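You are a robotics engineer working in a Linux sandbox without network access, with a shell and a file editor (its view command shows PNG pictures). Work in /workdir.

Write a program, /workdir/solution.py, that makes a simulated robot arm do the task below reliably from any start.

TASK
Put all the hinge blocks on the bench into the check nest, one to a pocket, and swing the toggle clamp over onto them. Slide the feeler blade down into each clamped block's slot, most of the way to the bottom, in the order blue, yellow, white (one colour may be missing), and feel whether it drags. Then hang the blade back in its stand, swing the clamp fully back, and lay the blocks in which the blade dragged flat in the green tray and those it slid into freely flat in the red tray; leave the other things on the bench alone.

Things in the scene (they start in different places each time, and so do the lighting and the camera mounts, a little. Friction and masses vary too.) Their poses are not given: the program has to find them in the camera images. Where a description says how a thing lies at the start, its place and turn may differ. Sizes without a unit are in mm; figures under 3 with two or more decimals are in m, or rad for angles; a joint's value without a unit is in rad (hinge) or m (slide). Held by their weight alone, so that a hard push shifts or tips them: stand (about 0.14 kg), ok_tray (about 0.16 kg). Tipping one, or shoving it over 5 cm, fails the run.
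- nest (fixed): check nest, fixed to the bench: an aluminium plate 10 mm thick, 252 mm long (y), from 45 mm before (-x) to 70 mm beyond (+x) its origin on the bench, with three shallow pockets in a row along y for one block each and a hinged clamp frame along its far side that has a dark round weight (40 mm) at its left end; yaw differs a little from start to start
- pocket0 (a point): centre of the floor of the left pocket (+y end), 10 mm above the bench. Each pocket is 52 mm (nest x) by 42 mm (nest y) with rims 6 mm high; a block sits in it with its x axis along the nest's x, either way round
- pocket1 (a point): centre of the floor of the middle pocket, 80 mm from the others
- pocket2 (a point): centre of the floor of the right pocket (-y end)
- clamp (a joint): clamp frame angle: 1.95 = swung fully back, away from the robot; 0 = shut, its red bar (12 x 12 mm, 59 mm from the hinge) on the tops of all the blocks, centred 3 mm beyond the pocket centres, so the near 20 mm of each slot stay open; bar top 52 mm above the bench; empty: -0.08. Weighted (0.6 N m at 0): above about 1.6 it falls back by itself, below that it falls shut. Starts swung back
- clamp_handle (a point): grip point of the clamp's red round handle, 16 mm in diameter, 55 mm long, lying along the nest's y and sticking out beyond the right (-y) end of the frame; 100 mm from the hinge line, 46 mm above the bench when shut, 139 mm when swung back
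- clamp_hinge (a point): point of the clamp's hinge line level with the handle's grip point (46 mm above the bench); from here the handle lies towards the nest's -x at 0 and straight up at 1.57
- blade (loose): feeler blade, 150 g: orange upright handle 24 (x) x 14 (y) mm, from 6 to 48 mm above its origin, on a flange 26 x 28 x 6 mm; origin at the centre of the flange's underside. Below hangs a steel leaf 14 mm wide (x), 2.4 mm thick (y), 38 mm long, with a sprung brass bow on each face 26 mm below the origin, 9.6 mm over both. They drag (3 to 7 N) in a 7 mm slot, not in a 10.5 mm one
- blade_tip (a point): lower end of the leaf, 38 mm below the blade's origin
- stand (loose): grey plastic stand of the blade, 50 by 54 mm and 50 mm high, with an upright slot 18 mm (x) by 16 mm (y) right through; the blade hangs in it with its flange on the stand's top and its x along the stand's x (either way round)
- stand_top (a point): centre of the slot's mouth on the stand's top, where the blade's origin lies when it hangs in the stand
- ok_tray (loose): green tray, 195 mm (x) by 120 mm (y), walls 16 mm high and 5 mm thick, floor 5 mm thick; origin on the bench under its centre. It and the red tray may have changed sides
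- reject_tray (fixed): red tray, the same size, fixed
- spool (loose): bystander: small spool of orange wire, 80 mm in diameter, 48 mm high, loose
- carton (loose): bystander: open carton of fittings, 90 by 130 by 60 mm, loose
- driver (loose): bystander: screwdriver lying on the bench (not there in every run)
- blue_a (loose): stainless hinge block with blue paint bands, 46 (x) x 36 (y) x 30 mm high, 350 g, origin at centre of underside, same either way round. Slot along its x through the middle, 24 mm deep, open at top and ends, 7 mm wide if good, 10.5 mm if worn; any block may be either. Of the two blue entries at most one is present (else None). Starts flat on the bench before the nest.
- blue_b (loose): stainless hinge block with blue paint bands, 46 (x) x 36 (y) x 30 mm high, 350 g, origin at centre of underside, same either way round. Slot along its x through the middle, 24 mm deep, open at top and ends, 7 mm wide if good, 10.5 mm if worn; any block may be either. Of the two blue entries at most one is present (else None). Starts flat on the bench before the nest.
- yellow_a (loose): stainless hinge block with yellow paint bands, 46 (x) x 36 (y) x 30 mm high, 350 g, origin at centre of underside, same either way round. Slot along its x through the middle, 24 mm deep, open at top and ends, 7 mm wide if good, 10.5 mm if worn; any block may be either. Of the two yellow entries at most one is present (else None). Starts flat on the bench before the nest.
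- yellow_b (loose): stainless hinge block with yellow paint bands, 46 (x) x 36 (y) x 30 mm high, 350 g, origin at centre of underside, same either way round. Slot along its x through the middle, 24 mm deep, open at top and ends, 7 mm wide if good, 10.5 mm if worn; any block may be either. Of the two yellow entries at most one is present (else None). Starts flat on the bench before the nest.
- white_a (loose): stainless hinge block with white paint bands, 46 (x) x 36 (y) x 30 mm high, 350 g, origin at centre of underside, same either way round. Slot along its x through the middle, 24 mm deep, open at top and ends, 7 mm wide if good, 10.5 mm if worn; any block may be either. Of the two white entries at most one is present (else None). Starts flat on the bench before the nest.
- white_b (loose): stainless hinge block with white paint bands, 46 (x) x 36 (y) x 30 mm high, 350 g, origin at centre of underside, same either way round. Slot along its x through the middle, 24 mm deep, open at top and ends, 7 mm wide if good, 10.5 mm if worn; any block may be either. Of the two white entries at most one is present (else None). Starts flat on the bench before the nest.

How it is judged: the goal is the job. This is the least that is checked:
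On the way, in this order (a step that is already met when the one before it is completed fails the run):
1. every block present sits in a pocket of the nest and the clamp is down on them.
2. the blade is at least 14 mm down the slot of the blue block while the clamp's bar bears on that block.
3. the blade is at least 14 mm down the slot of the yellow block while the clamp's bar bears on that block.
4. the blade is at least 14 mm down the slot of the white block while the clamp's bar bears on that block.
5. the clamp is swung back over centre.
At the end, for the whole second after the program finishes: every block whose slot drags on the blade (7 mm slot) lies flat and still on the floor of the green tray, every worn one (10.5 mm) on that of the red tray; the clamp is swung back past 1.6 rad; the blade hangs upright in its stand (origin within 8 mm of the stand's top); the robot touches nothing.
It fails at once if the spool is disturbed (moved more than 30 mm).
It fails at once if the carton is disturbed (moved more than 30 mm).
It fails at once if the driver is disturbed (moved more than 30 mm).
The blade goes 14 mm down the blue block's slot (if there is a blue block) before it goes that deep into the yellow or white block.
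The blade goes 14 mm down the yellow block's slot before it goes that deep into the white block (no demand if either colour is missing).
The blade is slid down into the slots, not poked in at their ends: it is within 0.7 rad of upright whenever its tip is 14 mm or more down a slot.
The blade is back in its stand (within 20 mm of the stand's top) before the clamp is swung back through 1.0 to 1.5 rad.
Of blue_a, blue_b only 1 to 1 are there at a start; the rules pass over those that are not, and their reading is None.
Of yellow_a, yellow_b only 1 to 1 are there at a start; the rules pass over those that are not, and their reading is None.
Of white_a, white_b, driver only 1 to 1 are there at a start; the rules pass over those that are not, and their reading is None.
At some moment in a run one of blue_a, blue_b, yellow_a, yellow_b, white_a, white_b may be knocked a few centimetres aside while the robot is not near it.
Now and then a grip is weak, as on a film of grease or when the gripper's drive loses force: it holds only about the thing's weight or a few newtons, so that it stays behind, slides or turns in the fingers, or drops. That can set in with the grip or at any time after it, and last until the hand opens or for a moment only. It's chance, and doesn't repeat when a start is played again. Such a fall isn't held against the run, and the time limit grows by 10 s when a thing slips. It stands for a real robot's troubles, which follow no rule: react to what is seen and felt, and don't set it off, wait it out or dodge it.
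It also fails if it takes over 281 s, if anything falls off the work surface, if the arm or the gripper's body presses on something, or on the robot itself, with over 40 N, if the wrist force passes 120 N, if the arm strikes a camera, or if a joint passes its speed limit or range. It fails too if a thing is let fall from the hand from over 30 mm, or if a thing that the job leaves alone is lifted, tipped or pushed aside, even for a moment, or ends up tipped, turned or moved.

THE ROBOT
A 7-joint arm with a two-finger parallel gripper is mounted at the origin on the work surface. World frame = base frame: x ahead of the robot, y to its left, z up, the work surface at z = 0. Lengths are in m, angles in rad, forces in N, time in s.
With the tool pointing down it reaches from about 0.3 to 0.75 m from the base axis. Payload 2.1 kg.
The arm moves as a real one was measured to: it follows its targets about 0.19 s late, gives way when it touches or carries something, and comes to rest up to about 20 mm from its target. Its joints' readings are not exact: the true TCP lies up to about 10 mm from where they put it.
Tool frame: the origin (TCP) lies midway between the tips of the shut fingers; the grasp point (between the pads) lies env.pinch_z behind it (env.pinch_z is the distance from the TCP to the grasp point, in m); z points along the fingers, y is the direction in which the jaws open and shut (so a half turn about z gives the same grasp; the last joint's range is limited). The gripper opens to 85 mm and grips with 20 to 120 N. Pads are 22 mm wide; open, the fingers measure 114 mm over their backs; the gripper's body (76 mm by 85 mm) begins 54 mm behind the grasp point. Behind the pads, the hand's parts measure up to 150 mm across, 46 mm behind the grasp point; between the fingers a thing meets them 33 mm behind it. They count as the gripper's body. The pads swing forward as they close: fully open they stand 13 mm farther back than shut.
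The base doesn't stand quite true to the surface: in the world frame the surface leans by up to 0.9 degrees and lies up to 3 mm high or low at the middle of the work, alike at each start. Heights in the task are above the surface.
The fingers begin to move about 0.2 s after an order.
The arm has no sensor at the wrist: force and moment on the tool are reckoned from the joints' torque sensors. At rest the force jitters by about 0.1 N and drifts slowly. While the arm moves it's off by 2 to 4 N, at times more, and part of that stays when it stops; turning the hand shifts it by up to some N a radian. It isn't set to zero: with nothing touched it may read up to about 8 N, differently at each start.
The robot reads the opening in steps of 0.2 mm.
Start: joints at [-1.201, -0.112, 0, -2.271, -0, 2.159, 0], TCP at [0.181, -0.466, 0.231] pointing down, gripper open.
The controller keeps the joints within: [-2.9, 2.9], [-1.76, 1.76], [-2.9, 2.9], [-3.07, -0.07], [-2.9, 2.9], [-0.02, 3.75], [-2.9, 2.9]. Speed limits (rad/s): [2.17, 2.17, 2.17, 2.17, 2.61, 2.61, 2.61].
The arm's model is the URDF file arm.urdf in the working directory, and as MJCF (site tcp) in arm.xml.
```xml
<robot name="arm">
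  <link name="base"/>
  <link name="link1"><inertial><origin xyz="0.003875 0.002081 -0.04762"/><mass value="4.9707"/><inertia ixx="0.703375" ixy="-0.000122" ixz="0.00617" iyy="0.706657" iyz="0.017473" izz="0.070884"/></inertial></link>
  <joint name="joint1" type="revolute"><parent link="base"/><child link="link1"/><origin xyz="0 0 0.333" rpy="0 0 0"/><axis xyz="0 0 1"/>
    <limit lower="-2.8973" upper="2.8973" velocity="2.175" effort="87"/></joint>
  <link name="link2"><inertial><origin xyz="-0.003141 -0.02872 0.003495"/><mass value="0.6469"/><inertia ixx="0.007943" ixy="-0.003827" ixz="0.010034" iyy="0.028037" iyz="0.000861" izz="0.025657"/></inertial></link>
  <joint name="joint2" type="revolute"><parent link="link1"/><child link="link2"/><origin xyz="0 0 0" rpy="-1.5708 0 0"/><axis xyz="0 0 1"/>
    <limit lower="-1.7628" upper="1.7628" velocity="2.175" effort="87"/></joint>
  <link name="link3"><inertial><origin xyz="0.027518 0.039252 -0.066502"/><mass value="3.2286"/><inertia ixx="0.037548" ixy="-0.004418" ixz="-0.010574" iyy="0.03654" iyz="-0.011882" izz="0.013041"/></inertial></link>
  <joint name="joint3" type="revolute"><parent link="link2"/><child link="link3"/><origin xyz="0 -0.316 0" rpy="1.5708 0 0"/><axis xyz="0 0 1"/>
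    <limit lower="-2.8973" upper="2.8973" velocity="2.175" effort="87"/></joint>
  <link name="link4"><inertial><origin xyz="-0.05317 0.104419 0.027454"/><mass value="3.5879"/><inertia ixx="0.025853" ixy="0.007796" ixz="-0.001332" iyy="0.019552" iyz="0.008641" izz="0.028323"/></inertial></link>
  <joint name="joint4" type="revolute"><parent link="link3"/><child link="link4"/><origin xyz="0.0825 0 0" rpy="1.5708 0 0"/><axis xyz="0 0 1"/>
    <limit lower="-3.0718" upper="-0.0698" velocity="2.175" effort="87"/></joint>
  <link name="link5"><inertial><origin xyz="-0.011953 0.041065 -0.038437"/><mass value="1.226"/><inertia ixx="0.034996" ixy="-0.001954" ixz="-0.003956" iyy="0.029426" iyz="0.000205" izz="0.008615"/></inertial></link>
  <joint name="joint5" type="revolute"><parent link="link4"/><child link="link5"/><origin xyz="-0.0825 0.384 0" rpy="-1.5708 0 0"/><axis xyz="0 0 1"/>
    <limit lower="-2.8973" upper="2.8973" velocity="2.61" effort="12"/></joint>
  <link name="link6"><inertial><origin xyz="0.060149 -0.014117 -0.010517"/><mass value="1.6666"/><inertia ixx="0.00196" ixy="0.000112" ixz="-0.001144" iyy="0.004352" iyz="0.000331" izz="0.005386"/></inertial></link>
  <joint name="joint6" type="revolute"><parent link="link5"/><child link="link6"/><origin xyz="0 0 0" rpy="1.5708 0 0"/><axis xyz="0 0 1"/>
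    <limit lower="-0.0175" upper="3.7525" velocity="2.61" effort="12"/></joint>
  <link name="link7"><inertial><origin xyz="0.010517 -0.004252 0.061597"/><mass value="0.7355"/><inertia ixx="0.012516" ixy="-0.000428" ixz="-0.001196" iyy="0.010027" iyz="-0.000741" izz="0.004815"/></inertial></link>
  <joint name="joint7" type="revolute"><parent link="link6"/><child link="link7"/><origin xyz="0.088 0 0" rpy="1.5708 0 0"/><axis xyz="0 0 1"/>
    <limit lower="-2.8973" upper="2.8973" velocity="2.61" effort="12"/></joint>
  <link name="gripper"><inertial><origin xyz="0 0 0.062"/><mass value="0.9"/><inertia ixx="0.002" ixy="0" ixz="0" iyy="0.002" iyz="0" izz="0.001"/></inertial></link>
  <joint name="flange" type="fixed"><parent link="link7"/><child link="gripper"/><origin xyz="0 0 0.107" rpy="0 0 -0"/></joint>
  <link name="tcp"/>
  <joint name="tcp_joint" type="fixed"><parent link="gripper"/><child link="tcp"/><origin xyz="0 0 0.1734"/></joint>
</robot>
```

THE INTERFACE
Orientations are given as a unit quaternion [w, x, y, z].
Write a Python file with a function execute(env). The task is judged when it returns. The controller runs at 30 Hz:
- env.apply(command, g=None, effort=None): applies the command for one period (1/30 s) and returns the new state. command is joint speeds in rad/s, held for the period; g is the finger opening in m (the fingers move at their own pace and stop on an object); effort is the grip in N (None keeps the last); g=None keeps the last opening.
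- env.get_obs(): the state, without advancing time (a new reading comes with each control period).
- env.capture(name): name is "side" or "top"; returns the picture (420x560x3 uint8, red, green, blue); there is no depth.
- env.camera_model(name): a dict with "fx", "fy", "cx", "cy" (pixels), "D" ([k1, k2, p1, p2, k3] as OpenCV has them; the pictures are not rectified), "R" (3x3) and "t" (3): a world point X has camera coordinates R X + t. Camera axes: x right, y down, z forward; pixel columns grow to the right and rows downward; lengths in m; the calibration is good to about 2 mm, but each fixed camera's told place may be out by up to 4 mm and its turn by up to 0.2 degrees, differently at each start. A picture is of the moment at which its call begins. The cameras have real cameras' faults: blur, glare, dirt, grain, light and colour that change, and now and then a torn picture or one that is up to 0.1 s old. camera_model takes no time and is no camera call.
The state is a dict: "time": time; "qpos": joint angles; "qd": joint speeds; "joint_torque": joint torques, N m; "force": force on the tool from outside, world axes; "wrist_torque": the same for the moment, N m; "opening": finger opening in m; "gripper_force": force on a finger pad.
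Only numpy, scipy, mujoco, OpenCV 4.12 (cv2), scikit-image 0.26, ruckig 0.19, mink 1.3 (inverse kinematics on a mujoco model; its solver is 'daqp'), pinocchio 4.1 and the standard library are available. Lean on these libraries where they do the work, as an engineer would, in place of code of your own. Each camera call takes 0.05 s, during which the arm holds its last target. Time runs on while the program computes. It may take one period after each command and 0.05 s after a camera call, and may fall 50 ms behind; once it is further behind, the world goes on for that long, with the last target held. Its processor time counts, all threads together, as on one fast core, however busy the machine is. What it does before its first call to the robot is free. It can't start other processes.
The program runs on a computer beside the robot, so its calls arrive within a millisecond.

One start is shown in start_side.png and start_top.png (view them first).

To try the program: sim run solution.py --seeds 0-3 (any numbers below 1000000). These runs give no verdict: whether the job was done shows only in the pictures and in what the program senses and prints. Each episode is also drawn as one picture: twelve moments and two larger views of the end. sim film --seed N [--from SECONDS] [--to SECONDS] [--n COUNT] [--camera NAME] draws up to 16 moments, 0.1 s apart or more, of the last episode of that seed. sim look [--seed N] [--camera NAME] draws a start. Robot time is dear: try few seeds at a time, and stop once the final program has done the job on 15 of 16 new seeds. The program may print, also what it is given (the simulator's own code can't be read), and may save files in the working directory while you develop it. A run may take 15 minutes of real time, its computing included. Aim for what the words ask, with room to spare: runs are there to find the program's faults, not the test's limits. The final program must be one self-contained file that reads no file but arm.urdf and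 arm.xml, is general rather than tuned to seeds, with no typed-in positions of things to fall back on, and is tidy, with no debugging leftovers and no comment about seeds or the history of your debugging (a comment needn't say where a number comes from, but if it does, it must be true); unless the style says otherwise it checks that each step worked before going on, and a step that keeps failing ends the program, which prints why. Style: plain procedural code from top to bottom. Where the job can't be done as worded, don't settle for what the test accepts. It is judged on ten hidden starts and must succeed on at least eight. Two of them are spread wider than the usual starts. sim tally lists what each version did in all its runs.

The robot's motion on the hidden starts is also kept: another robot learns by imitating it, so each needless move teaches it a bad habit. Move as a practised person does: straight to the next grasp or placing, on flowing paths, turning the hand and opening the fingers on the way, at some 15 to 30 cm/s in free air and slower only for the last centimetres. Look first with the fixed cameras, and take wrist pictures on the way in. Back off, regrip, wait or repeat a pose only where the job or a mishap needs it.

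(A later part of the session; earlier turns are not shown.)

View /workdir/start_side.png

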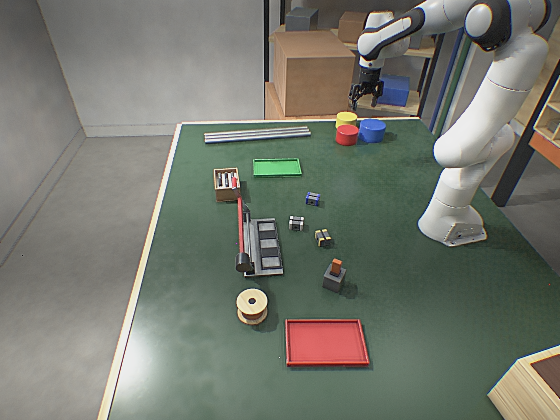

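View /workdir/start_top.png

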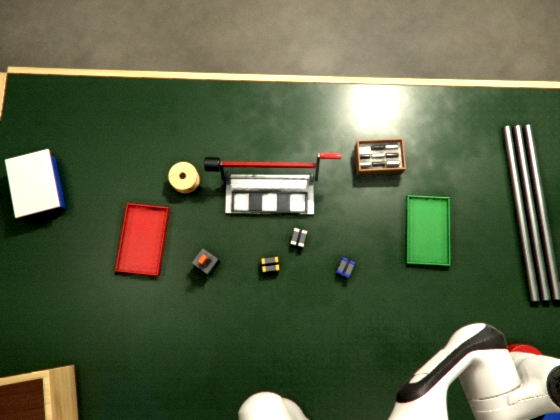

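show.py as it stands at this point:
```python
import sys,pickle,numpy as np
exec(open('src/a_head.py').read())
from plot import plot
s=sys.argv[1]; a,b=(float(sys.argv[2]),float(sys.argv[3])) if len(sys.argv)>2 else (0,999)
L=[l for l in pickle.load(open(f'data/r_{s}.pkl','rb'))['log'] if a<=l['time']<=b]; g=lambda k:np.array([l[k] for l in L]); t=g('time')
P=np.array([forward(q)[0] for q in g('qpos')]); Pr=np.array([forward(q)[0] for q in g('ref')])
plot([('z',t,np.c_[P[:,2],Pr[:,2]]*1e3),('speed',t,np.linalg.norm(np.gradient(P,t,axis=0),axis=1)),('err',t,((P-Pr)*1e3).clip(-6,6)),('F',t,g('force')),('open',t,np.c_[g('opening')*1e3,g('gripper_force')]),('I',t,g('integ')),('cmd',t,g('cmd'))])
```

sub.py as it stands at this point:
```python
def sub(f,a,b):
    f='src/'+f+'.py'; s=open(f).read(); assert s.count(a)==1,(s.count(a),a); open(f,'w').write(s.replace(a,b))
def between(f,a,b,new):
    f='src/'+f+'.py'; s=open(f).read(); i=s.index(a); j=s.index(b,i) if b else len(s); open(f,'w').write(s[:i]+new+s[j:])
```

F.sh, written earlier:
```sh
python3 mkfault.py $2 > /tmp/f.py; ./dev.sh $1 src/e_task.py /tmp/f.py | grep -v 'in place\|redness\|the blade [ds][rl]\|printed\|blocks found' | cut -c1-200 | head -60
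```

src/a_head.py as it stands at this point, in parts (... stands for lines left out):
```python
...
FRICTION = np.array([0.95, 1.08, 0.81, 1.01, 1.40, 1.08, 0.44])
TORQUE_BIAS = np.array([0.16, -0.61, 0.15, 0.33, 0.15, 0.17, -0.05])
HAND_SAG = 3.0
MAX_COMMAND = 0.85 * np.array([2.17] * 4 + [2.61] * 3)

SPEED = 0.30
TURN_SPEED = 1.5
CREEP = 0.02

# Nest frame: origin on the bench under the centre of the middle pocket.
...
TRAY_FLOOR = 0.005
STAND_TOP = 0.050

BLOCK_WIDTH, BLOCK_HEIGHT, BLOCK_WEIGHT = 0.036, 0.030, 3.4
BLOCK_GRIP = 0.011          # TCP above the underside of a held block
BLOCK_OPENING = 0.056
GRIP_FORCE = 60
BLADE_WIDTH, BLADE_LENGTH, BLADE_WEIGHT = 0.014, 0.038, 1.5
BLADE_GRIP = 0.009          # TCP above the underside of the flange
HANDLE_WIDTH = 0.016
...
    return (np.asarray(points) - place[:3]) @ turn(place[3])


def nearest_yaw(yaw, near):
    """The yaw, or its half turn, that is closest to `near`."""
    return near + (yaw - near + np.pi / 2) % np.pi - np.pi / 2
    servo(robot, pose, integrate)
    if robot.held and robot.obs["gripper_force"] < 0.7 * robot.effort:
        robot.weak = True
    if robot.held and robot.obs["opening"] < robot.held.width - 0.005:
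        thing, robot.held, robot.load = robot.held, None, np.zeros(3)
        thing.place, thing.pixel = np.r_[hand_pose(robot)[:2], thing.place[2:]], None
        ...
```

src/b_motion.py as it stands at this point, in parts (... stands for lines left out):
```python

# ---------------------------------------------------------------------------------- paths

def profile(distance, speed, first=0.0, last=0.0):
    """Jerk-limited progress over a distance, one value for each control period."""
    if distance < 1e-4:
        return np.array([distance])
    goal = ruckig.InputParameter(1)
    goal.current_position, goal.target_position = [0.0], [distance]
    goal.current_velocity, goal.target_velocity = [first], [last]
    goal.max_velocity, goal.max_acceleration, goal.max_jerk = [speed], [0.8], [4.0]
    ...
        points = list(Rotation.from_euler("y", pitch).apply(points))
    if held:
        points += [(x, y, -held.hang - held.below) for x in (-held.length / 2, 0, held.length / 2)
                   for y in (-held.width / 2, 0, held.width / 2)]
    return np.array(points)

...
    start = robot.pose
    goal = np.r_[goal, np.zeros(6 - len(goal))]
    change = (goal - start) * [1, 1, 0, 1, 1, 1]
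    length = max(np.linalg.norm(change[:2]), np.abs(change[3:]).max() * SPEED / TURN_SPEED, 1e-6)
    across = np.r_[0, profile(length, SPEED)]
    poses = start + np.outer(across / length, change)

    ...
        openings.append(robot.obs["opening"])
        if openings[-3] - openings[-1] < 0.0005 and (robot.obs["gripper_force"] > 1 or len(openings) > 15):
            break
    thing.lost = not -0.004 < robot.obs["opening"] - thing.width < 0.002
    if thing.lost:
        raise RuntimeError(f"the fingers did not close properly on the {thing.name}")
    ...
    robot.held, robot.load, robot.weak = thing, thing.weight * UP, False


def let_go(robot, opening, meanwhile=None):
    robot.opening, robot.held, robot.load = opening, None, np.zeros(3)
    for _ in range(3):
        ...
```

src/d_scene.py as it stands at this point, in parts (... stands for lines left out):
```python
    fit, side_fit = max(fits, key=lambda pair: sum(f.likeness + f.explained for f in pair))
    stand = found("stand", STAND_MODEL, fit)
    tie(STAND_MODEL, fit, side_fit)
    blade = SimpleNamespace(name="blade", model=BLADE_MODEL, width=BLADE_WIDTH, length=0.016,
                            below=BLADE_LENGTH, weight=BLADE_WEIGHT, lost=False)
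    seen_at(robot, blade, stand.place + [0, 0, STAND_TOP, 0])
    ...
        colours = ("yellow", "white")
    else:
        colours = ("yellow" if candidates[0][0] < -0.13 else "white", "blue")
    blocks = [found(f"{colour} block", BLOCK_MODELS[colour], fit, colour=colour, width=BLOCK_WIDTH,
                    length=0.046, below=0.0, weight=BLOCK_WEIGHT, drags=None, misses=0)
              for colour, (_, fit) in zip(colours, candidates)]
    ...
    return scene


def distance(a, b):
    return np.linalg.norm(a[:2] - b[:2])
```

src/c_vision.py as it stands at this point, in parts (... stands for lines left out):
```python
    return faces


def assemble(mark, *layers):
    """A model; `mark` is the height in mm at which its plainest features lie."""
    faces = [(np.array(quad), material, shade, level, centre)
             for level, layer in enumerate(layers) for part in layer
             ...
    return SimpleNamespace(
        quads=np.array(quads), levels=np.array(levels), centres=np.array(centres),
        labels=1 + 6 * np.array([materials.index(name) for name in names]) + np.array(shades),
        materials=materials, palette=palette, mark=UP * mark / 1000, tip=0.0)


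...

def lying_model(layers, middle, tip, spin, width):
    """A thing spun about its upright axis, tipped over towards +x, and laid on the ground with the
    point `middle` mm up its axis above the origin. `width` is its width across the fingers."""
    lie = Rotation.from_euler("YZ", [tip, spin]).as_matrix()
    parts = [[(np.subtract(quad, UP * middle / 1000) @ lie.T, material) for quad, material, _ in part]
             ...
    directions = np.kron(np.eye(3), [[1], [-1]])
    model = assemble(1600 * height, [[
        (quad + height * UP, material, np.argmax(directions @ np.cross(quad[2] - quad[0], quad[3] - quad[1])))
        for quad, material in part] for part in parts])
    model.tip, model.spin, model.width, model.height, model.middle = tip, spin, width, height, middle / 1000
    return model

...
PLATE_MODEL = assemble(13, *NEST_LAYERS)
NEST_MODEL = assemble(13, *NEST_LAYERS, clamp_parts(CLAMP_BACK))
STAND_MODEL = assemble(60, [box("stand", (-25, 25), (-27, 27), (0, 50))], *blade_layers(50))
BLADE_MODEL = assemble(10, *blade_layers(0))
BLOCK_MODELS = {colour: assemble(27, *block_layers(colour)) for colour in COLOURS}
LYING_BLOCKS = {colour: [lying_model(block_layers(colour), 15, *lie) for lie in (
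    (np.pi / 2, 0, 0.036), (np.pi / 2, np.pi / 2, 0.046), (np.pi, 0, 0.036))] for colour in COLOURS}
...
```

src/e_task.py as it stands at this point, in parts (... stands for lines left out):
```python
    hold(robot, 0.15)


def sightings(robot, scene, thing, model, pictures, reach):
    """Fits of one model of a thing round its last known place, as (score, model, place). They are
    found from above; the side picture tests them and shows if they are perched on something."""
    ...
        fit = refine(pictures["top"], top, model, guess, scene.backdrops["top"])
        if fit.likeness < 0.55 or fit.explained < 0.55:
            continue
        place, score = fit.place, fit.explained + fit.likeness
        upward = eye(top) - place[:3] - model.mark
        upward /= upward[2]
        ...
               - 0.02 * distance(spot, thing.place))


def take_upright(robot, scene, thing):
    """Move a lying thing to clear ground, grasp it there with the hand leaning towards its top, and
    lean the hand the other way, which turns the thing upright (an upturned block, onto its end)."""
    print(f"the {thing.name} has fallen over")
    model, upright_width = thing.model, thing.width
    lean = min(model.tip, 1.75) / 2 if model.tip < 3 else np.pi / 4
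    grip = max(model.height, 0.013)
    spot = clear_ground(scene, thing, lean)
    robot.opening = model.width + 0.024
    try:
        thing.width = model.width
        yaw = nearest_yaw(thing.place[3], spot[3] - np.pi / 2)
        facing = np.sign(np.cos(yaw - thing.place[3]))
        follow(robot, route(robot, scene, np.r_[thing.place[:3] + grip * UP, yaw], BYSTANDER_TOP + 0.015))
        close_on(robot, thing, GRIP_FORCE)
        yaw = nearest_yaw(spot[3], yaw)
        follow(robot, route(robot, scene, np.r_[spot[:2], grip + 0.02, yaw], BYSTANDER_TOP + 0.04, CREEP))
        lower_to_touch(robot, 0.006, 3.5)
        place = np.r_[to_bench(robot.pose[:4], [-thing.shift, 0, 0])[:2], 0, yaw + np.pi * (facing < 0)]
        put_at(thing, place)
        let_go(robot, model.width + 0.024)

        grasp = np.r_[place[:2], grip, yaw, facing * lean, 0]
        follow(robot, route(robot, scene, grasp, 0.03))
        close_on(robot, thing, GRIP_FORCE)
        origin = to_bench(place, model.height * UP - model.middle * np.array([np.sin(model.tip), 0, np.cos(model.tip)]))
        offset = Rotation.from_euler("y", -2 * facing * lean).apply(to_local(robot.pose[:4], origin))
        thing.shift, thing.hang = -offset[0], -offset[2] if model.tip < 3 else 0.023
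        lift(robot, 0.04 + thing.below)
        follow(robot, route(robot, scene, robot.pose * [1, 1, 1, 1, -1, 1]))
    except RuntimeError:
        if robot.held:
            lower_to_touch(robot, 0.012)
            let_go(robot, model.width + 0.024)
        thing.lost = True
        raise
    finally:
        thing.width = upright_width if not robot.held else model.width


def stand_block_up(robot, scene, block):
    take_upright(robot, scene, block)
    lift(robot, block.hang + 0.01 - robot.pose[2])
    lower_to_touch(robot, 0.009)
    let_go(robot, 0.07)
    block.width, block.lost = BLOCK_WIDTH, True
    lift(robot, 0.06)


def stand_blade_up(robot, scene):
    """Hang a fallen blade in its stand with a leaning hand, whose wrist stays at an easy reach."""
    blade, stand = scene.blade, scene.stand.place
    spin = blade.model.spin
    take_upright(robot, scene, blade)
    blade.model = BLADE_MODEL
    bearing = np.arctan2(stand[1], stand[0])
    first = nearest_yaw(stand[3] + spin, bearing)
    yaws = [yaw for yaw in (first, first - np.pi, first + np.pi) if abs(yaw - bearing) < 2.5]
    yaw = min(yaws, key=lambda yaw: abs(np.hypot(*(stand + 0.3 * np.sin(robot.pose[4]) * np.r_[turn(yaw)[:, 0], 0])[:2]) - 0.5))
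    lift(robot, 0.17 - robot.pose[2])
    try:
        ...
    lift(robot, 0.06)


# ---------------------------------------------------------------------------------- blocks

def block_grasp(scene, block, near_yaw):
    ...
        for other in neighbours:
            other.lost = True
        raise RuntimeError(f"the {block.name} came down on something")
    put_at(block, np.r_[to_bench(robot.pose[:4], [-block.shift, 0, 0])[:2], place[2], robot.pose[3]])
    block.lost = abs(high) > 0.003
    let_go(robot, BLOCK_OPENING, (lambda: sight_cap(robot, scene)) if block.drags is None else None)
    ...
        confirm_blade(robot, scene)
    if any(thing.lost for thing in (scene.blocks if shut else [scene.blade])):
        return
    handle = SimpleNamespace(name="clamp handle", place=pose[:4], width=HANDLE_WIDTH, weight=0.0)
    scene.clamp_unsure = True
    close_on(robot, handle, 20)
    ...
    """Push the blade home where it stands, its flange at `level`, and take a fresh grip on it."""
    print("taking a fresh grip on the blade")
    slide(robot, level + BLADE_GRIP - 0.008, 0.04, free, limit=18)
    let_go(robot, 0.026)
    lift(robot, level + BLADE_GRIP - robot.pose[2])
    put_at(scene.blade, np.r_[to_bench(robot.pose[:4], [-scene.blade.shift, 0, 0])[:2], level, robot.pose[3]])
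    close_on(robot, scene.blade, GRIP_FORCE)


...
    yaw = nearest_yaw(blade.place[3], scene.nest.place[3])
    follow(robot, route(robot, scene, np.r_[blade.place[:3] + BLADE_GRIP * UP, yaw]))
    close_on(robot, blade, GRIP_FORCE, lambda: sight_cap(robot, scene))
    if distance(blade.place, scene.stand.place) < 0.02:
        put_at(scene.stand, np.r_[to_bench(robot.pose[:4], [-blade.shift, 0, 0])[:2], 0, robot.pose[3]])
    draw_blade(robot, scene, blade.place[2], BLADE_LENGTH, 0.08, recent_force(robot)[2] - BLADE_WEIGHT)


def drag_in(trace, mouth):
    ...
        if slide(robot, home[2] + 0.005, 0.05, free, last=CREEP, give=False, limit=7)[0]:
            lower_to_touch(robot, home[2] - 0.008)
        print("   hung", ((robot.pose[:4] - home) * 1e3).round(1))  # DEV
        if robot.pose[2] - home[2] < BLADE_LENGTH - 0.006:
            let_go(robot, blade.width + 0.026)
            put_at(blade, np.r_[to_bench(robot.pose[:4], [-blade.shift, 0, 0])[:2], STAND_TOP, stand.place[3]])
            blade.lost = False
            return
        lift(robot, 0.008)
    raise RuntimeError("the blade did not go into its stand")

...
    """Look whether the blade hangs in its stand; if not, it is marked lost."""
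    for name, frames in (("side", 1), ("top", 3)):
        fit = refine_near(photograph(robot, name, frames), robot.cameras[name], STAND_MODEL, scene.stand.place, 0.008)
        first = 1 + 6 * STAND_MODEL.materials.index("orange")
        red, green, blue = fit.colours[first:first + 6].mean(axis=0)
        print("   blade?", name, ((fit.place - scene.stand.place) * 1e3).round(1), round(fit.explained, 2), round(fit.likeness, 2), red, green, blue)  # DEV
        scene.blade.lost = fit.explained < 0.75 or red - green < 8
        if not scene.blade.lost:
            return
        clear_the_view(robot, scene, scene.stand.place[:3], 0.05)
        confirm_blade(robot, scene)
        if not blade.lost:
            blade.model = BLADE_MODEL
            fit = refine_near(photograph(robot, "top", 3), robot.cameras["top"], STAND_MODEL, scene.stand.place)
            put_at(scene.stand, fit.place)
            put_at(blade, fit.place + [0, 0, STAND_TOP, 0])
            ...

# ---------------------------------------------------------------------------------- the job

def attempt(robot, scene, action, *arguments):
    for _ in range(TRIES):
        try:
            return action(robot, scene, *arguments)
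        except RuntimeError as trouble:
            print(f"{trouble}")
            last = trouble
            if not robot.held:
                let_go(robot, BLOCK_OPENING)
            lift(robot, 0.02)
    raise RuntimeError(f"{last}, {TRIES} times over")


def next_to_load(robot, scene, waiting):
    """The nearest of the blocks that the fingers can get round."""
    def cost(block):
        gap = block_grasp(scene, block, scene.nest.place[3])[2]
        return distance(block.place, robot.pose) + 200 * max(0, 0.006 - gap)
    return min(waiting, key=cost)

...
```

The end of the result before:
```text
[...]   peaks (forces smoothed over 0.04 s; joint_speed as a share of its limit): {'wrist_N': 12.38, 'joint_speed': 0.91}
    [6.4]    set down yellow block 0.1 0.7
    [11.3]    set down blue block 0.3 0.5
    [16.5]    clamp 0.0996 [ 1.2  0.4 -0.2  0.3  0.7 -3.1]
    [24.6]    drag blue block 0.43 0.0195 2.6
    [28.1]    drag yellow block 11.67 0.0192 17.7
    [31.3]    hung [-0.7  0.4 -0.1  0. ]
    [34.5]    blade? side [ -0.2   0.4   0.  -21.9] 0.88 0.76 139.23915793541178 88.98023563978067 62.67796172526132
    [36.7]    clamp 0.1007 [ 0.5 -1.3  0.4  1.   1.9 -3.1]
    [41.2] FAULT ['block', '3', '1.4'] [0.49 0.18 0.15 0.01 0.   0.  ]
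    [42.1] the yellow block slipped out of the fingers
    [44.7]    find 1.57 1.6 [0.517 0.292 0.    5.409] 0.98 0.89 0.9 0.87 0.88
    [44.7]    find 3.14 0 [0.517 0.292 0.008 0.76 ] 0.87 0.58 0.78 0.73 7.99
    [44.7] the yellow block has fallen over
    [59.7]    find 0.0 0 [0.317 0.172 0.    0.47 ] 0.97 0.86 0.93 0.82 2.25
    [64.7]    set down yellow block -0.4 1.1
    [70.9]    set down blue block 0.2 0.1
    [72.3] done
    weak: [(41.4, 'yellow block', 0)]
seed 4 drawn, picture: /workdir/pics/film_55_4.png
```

```bash
cd /workdir; sim film --seed 6 --from 35 --to 62 --n 16 --camera side; python3 show.py 6 35 60; python3 - <<'E'
import pickle,numpy as np
for s in(4,6):
  L=pickle.load(open(f'data/r_{s}.pkl','rb'))['log']; v=np.array([l['qd'] for l in L])/np.array([2.17]*4+[2.61]*3); i,j=np.unravel_index(abs(v).argmax(),v.shape); print(s,L[i]['time'],j,v[i,j],L[i]['qpos'].round(2),L[i]['pose'].round(2))
E
```

```text
picture: /workdir/pics/part_1_6.png
4 55.5417 6 0.903534618844319 [ 0.83  0.08 -0.   -2.65 -0.85  2.27  2.38] [ 0.32  0.17  0.06 -1.07 -0.74  0.  ]
6 49.2917 6 -0.934433061950347 [-0.09 -0.32  0.02 -2.74 -2.18  3.2   2.12] [ 0.48  0.06  0.19  0.02 -0.53  0.  ]
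```

View /workdir/pics/part_1_6.png

View /tmp/p.png

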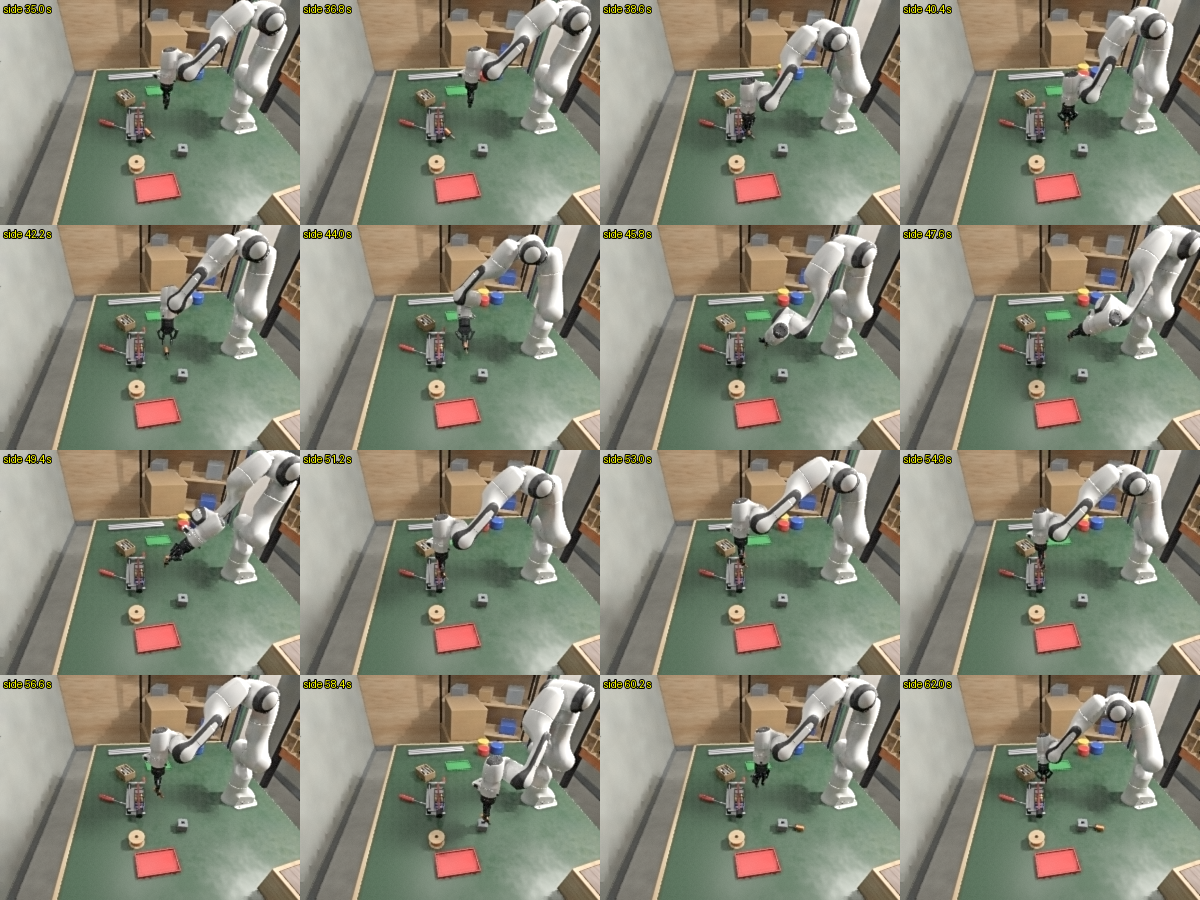

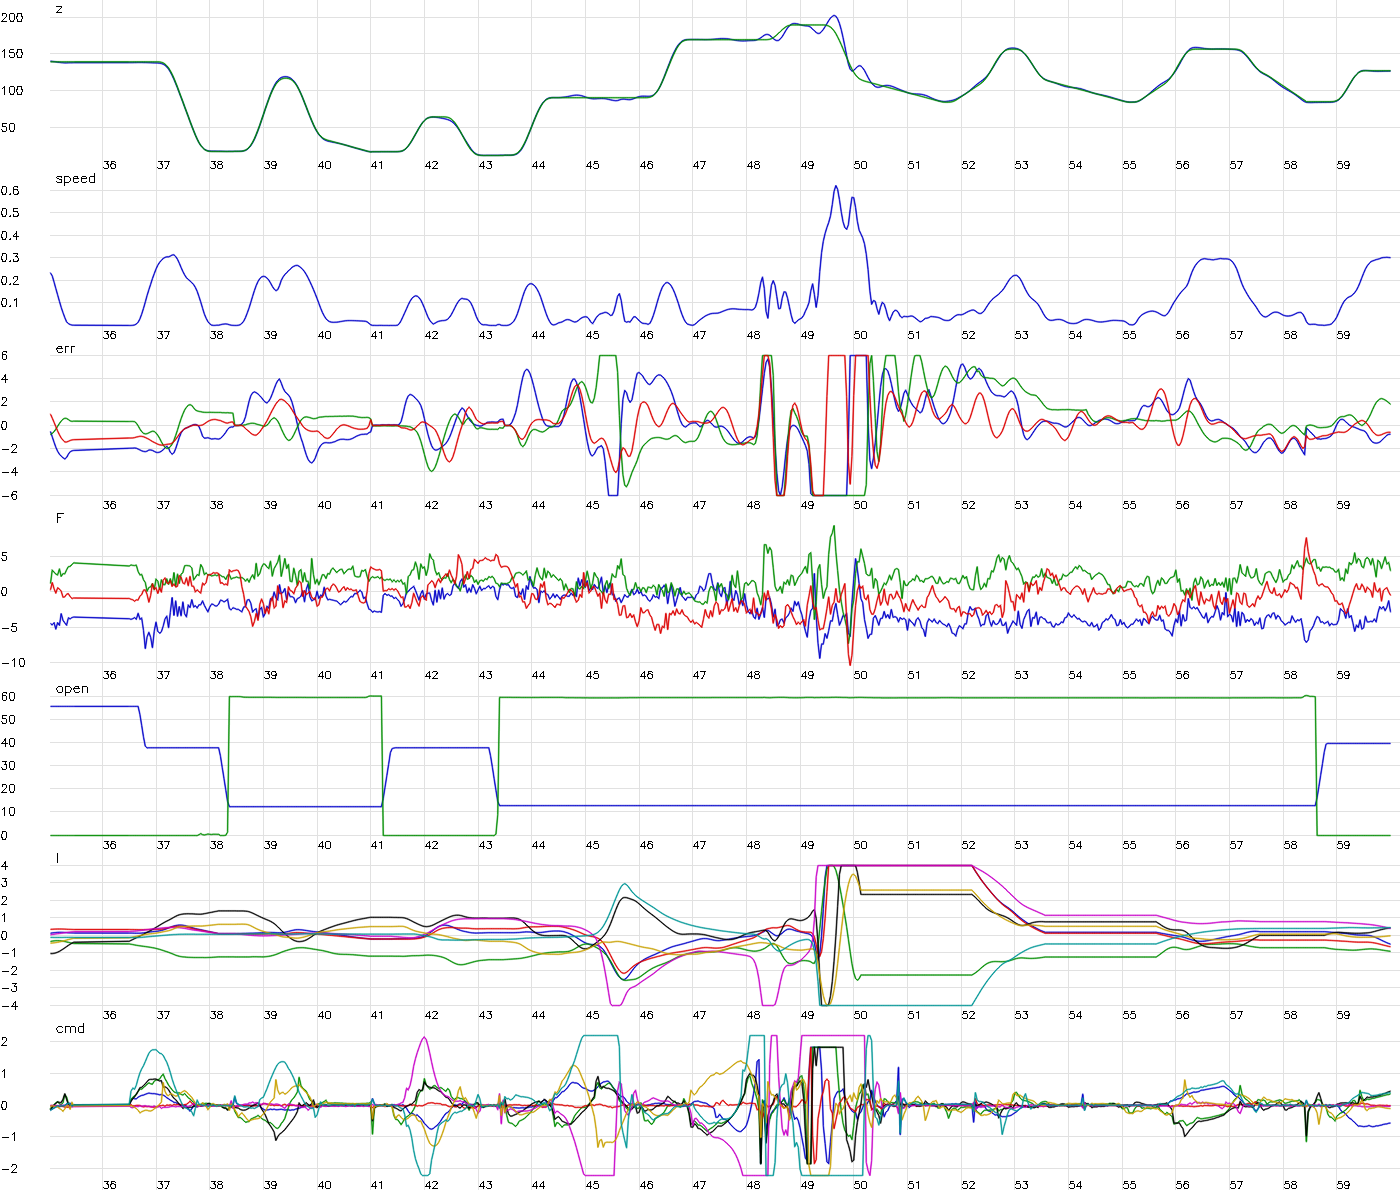

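```bash
cd /workdir; export OMP_NUM_THREADS=1; python3 - <<'E'
from sub import *
import re
sub('a_head','MAX_COMMAND = 0.85','MAX_COMMAND = 0.8')
sub('a_head','TURN_SPEED = 1.5','TURN_SPEED = 1.5\nLEAN_SPEED = 0.6')
sub('b_motion','''    length = max(np.linalg.norm(change[:2]), np.abs(change[3:]).max() * SPEED / TURN_SPEED, 1e-6)
''','''    twist = max(np.abs(change[3:]).max(), abs(change[3] - bearing(goal) + bearing(start)))
    turn_speed = LEAN_SPEED if max(abs(start[4]), abs(goal[4])) > 0.1 else TURN_SPEED
    length = max(distance(start, goal), twist * SPEED / turn_speed, 1e-6)
''')
sub('d_scene','''

def distance(a, b):
    return np.linalg.norm(a[:2] - b[:2])
''','')
sub('a_head','def nearest_yaw','''def distance(a, b):
    """Horizontal distance between two places or poses."""
    return np.linalg.norm(a[:2] - b[:2])


def bearing(place):
    return np.arctan2(place[1], place[0])


def nearest_yaw''')
sub('a_head','def profile','def profile') if 0 else None
sub('b_motion','def profile(distance, speed','def profile(length, speed')
sub('b_motion','''    if distance < 1e-4:
        return np.array([distance])''','''    if length < 1e-4:
        return np.array([length])''')
sub('b_motion','[0.0], [distance]','[0.0], [length]')
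sub('b_motion','over a distance,','over a length,')
# widths live in the models
sub('c_vision','def assemble(mark, *layers):\n    """A model; `mark` is the height in mm at which its plainest features lie."""','def assemble(mark, *layers, width=None):\n    """A model. `mark` is the height in mm of its plainest features, `width` its width between the\n    fingers."""')
sub('c_vision','/ 1000, tip=0.0)','/ 1000, width=width, tip=0.0)')
sub('c_vision','''for quad, material in part] for part in parts])
    model.tip, model.spin, model.width, model.height, model.middle = tip, spin, width, height, middle / 1000''','''for quad, material in part] for part in parts], width=width)
    model.tip, model.spin, model.height, model.middle = tip, spin, height, middle / 1000''')
sub('c_vision',' `width` is its width across the fingers.','')
sub('c_vision','*blade_layers(0))\nBLOCK','*blade_layers(0), width=0.014)\nBLOCK')
sub('c_vision','assemble(27, *block_layers(colour))','assemble(27, *block_layers(colour), width=0.036)')
sub('a_head','BLOCK_WIDTH, BLOCK_HEIGHT, BLOCK_WEIGHT = 0.036, ','BLOCK_HEIGHT, BLOCK_WEIGHT = ')
sub('a_head','BLADE_WIDTH, BLADE_LENGTH, BLADE_WEIGHT = 0.014, ','BLADE_LENGTH, BLADE_WEIGHT = ')
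sub('a_head','robot.held.width','robot.held.model.width')
sub('b_motion','(-held.width / 2, 0, held.width / 2)','(-held.model.width / 2, 0, held.model.width / 2)')
sub('b_motion','- thing.width','- thing.model.width')
sub('d_scene',' width=BLADE_WIDTH,','')
sub('d_scene',' width=BLOCK_WIDTH,','')
sub('e_task','''place=pose[:4], width=HANDLE_WIDTH, weight=0.0)''','''place=pose[:4], weight=0.0,
                             model=SimpleNamespace(width=HANDLE_WIDTH, tip=0.0))''')
between('e_task','def take_upright','# ---------------------------------------------------------------------------------- blocks','''def take_upright(robot, scene, thing):
    """Move a lying thing to clear ground, grasp it there with the hand leaning towards its top, and
    lean the hand the other way, which turns the thing upright (an upturned block, onto its end)."""
    print(f"the {thing.name} has fallen over")
    model = thing.model
    upturned = model.tip > 3
    lean = np.pi / 4 if upturned else model.tip / 2
    grip, opening = max(model.height, 0.013), model.width + 0.024
    spot = clear_ground(scene, thing, lean)

    robot.opening = opening
    yaw = nearest_yaw(thing.place[3], bearing(thing.place))
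    follow(robot, route(robot, scene, np.r_[thing.place[:3] + grip * UP, yaw], BYSTANDER_TOP + 0.015))
    close_on(robot, thing, GRIP_FORCE)
    turned = nearest_yaw(spot[3], yaw)
    follow(robot, route(robot, scene, np.r_[spot[:2], grip + 0.02, turned], BYSTANDER_TOP + 0.04, CREEP))
    lower_to_touch(robot, 0.006, 3.5)
    put_at(thing, np.r_[to_bench(robot.pose[:4], [-thing.shift, 0, 0])[:2], 0, thing.place[3] + turned - yaw])
    let_go(robot, opening)

    yaw = bearing(spot) + (thing.place[3] - bearing(spot)) % (2 * np.pi) - np.pi
    if abs(yaw - turned) > 1:
        follow(robot, route(robot, scene, np.r_[thing.place[:2], 0.07, yaw]))
    follow(robot, route(robot, scene, np.r_[thing.place[:2], grip, yaw, -lean]))
    close_on(robot, thing, GRIP_FORCE)
    axis = np.array([np.sin(model.tip), 0, np.cos(model.tip)])
    origin = to_local(robot.pose[:4], to_bench(thing.place, model.height * UP - model.middle * axis))
    origin = Rotation.from_euler("y", 2 * lean).apply(origin)
    thing.shift, thing.hang = -origin[0], 0.023 if upturned else -origin[2]
    lift(robot, 0.04 + thing.below)
    follow(robot, route(robot, scene, np.r_[robot.pose[:4], lean]))


def lay_down(robot):
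    """Put down a held thing whose pose is no longer known, to be found afresh."""
    thing = robot.held
    lower_to_touch(robot, 0.009, 3.5)
    put_at(thing, np.r_[robot.pose[:2], 0, robot.pose[3]])
    thing.lost = True
    let_go(robot, thing.model.width + 0.03)
    lift(robot, 0.06)


def stand_block_up(robot, scene, block):
    take_upright(robot, scene, block)
    lift(robot, block.hang + 0.012 - robot.pose[2])
    lay_down(robot)


def stand_blade_up(robot, scene):
    """Hang a fallen blade in its stand. The hand leans away from the robot, clear of the wrist's
    singular pose."""
    take_upright(robot, scene, scene.blade)
    stand = scene.stand.place
    hang_blade(robot, scene, nearest_yaw(stand[3] + scene.blade.model.spin, bearing(stand)))
    lift(robot, 0.06)


''')
sub('e_task','''BLADE_LENGTH - 0.006:
            let_go(robot, blade.width + 0.026)''','''BLADE_LENGTH - 0.011:
            let_go(robot, blade.model.width + 0.026)''')
sub('e_task','''            blade.lost = False
            return
        lift''','''            blade.model = BLADE_MODEL
            return
        lift''')
sub('e_task','red - green < 8','red - green < 14')
sub('e_task','''        first = 1 + 6 * STAND_MODEL.materials.index("orange")
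        red, green, blue = fit.colours[first:first + 6].mean(axis=0)
''','''        red, green, blue = handle_colour(fit, STAND_MODEL)
''')
sub('e_task','def sightings(','''def handle_colour(fit, model):
    first = 1 + 6 * model.materials.index("orange")
    return fit.colours[first:first + 6].mean(axis=0)


def sightings(''')
sub('e_task','''        place, score = fit.place''','''        if thing is scene.blade and np.any(np.diff(handle_colour(fit, model)) > -10):
            continue
        if model is BLADE_MODEL and min(distance(fit.place, block.place) for block in scene.blocks) > 0.03:
            continue
        place, score = fit.place''')
sub('e_task','''    if distance(blade.place, scene.stand.place) < 0.02:
        put_at(scene.stand, np.r_[to_bench(robot.pose[:4], [-blade.shift, 0, 0])[:2], 0, robot.pose[3]])
    draw_blade(robot, scene, blade.place[2], BLADE_LENGTH, 0.08, recent_force(robot)[2] - BLADE_WEIGHT)
''','''    put_at(blade, held_place(robot, blade.place[2]))
    draw_blade(robot, scene, blade.place[2], BLADE_LENGTH, 0.08, recent_force(robot)[2] - BLADE_WEIGHT)
    if distance(blade.place, scene.stand.place) < 0.02:
        put_at(scene.stand, blade.place * [1, 1, 0, 1])
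''')
sub('e_task','np.r_[to_bench(robot.pose[:4], [-scene.blade.shift, 0, 0])[:2], level, robot.pose[3]]','held_place(robot, level)')
sub('e_task','''    let_go(robot, 0.026)
    lift(robot, level + BLADE_GRIP - robot.pose[2])
    put_at(scene.blade, held_place(robot, level))
''','''    put_at(scene.blade, held_place(robot, level))
    let_go(robot, 0.026)
    lift(robot, level + BLADE_GRIP - robot.pose[2])
''')
sub('e_task','np.r_[to_bench(robot.pose[:4], [-block.shift, 0, 0])[:2], place[2], robot.pose[3]]','held_place(robot, place[2])')
sub('e_task','np.r_[to_bench(robot.pose[:4], [-thing.shift, 0, 0])[:2], 0, thing.place[3] + turned - yaw]','np.r_[held_place(robot, 0)[:3], thing.place[3] + turned - yaw]')
sub('e_task','''            let_go(robot, blade.model.width + 0.026)
            put_at(blade, np.r_[to_bench(robot.pose[:4], [-blade.shift, 0, 0])[:2], STAND_TOP, stand.place[3]])
''','''            put_at(blade, np.r_[held_place(robot, STAND_TOP)[:3], stand.place[3]])
            let_go(robot, blade.model.width + 0.026)
''')
sub('b_motion','def let_go','''def held_place(robot, z):
    """The place of the held thing, which rests at height z."""
    return np.r_[to_bench(robot.pose[:4], [-robot.held.shift, 0, 0])[:2], z, robot.pose[3]]


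def let_go''')
between('e_task','def attempt','def next_to_load','''def attempt(robot, scene, action, *arguments):
    """Do a step; after a mishap, get clear and do it again."""
    for _ in range(TRIES):
        try:
            return action(robot, scene, *arguments)
        except RuntimeError as trouble:
            print(reason := str(trouble))
        halt(robot)
        if robot.held and robot.held.model.tip:
            lay_down(robot)
        elif robot.held in (scene.blade, *scene.blocks):
            lift(robot, 0.015)
        else:
            let_go(robot, min(robot.obs["opening"] + 0.02, 0.07) if robot.obs["opening"] > 0.01 else 0.04)
    raise RuntimeError(f"{reason}, after {TRIES} tries")


''')
sub('e_task','robot.held in (scene.blade, *scene.blocks)','any(robot.held is thing for thing in (scene.blade, *scene.blocks))')
E
bash F.sh 6 blade:1:1.3; bash F.sh 7 blade:1:0.9;  bash F.sh 8 blade:1:4.5
```

```text
seed 6: ran (23.89 s, 0.79 s of it while the program computed)
  peaks (forces smoothed over 0.04 s; joint_speed as a share of its limit): {'wrist_N': 10.3, 'joint_speed': 0.61}
    [7.5]    set down blue block -0.1 0.9
    [12.6]    set down yellow block -0.2 0.7
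    [17.7]    clamp 0.1034 [-2.7  2.3 -0.2  0.6  0.6  2.3]
    Traceback (most recent call last):
      File "/workdir/dev_6.py", line 1612, in execute
        try: _execute(e)
             ~~~~~~~~^^^
      File "/workdir/dev_6.py", line 1585, in execute
        do_job(robot)
        ~~~~~~^^^^^^^
      File "/workdir/dev_6.py", line 1557, in do_job
        attempt(robot, scene, feel_slot, block)
        ~~~~~~~^^^^^^^^^^^^^^^^^^^^^^^^^^^^^^^^
      File "/workdir/dev_6.py", line 1514, in attempt
        return action(robot, scene, *arguments)
      File "/workdir/dev_6.py", line 1430, in feel_slot
        follow(robot, route(robot, scene, mouth + [0, 0, 0.008, 0], creep=CREEP))
        ~~~~~~^^^^^^^^^^^^^^^^^^^^^^^^^^^^^^^^^^^^^^^^^^^^^^^^^^^^^^^^^^^^^^^^^^^
      File "/workdir/dev_6.py", line 245, in follow
        step(robot, pose)
        ~~~~^^^^^^^^^^^^^
      File "/workdir/dev_6.py", line 229, in step
        servo(robot, pose, integrate)
        ~~~~~^^^^^^^^^^^^^^^^^^^^^^^^
      File "/workdir/dev_6.py", line 201, in servo
        robot.obs = robot.env.apply(command, robot.opening, robot.effort)
                    ~~~~~~~~~~~~~~~^^^^^^^^^^^^^^^^^^^^^^^^^^^^^^^^^^^^^^
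      File "/workdir/dev_6.py", line 1601, in apply
        if 'fault' in globals(): g,effort=fault(s,g,effort)
                                          ~~~~~^^^^^^^^^^^^
      File "/workdir/dev_6.py", line 1627, in fault
        _F.remove(f); _S['until']=t+(float(f[3]) if len(f)>3 else .4); _S['w']=r.held.width+.003; print('FAULT',f,r.pose.round(3))
                                                                               ^^^^^^^^^^^^
    AttributeError: 'types.SimpleNamespace' object has no attribute 'width'
    
    weak: []
seed 6 drawn, picture: /workdir/pics/film_56_6.png
seed 7: ran (22.5 s, 0.87 s of it while the program computed)
  peaks (forces smoothed over 0.04 s; joint_speed as a share of its limit): {'wrist_N': 10.62, 'joint_speed': 0.58}
    [6.8]    set down blue block -0.4 -0.1
    [11.6]    set down yellow block -0.6 -0.5
    [16.9]    clamp 0.1026 [-1.9  2.2 -0.3  1.4 -0.5 -1.6]
    Traceback (most recent call last):
      File "/workdir/dev_7.py", line 1612, in execute
        try: _execute(e)
             ~~~~~~~~^^^
      File "/workdir/dev_7.py", line 1585, in execute
        do_job(robot)
        ~~~~~~^^^^^^^
      File "/workdir/dev_7.py", line 1557, in do_job
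        attempt(robot, scene, feel_slot, block)
        ~~~~~~~^^^^^^^^^^^^^^^^^^^^^^^^^^^^^^^^
      File "/workdir/dev_7.py", line 1514, in attempt
        return action(robot, scene, *arguments)
      File "/workdir/dev_7.py", line 1430, in feel_slot
        follow(robot, route(robot, scene, mouth + [0, 0, 0.008, 0], creep=CREEP))
        ~~~~~~^^^^^^^^^^^^^^^^^^^^^^^^^^^^^^^^^^^^^^^^^^^^^^^^^^^^^^^^^^^^^^^^^^^
      File "/workdir/dev_7.py", line 245, in follow
        step(robot, pose)
        ~~~~^^^^^^^^^^^^^
      File "/workdir/dev_7.py", line 229, in step
        servo(robot, pose, integrate)
        ~~~~~^^^^^^^^^^^^^^^^^^^^^^^^
      File "/workdir/dev_7.py", line 201, in servo
        robot.obs = robot.env.apply(command, robot.opening, robot.effort)
                    ~~~~~~~~~~~~~~~^^^^^^^^^^^^^^^^^^^^^^^^^^^^^^^^^^^^^^
      File "/workdir/dev_7.py", line 1601, in apply
        if 'fault' in globals(): g,effort=fault(s,g,effort)
                                          ~~~~~^^^^^^^^^^^^
      File "/workdir/dev_7.py", line 1627, in fault
        _F.remove(f); _S['until']=t+(float(f[3]) if len(f)>3 else .4); _S['w']=r.held.width+.003; print('FAULT',f,r.pose.round(3))
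                                                                               ^^^^^^^^^^^^
    AttributeError: 'types.SimpleNamespace' object has no attribute 'width'
    
    weak: []
seed 7 drawn, picture: /workdir/pics/film_57_7.png
seed 8: ran (26.75 s, 1.12 s of it while the program computed)
  peaks (forces smoothed over 0.04 s; joint_speed as a share of its limit): {'wrist_N': 7.76, 'joint_speed': 0.61}
    [7.0]    set down blue block -0.3 0.9
    [12.4]    set down yellow block -0.5 -0.3
    [17.6]    clamp 0.1019 [-1.2  1.5 -0.2  0.4  0.1  1.9]
    [24.9]    drag blue block -0.16 0.019 1.2
    Traceback (most recent call last):
      File "/workdir/dev_8.py", line 1612, in execute
        try: _execute(e)
             ~~~~~~~~^^^
      File "/workdir/dev_8.py", line 1585, in execute
        do_job(robot)
        ~~~~~~^^^^^^^
      File "/workdir/dev_8.py", line 1557, in do_job
        attempt(robot, scene, feel_slot, block)
        ~~~~~~~^^^^^^^^^^^^^^^^^^^^^^^^^^^^^^^^
      File "/workdir/dev_8.py", line 1514, in attempt
        return action(robot, scene, *arguments)
      File "/workdir/dev_8.py", line 1430, in feel_slot
        follow(robot, route(robot, scene, mouth + [0, 0, 0.008, 0], creep=CREEP))
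        ~~~~~~^^^^^^^^^^^^^^^^^^^^^^^^^^^^^^^^^^^^^^^^^^^^^^^^^^^^^^^^^^^^^^^^^^^
      File "/workdir/dev_8.py", line 245, in follow
        step(robot, pose)
        ~~~~^^^^^^^^^^^^^
      File "/workdir/dev_8.py", line 229, in step
        servo(robot, pose, integrate)
        ~~~~~^^^^^^^^^^^^^^^^^^^^^^^^
      File "/workdir/dev_8.py", line 201, in servo
        robot.obs = robot.env.apply(command, robot.opening, robot.effort)
                    ~~~~~~~~~~~~~~~^^^^^^^^^^^^^^^^^^^^^^^^^^^^^^^^^^^^^^
      File "/workdir/dev_8.py", line 1601, in apply
        if 'fault' in globals(): g,effort=fault(s,g,effort)
                                          ~~~~~^^^^^^^^^^^^
      File "/workdir/dev_8.py", line 1627, in fault
        _F.remove(f); _S['until']=t+(float(f[3]) if len(f)>3 else .4); _S['w']=r.held.width+.003; print('FAULT',f,r.pose.round(3))
                                                                               ^^^^^^^^^^^^
    AttributeError: 'types.SimpleNamespace' object has no attribute 'width'
    
    weak: []
seed 8 drawn, picture: /workdir/pics/film_58_8.png
```

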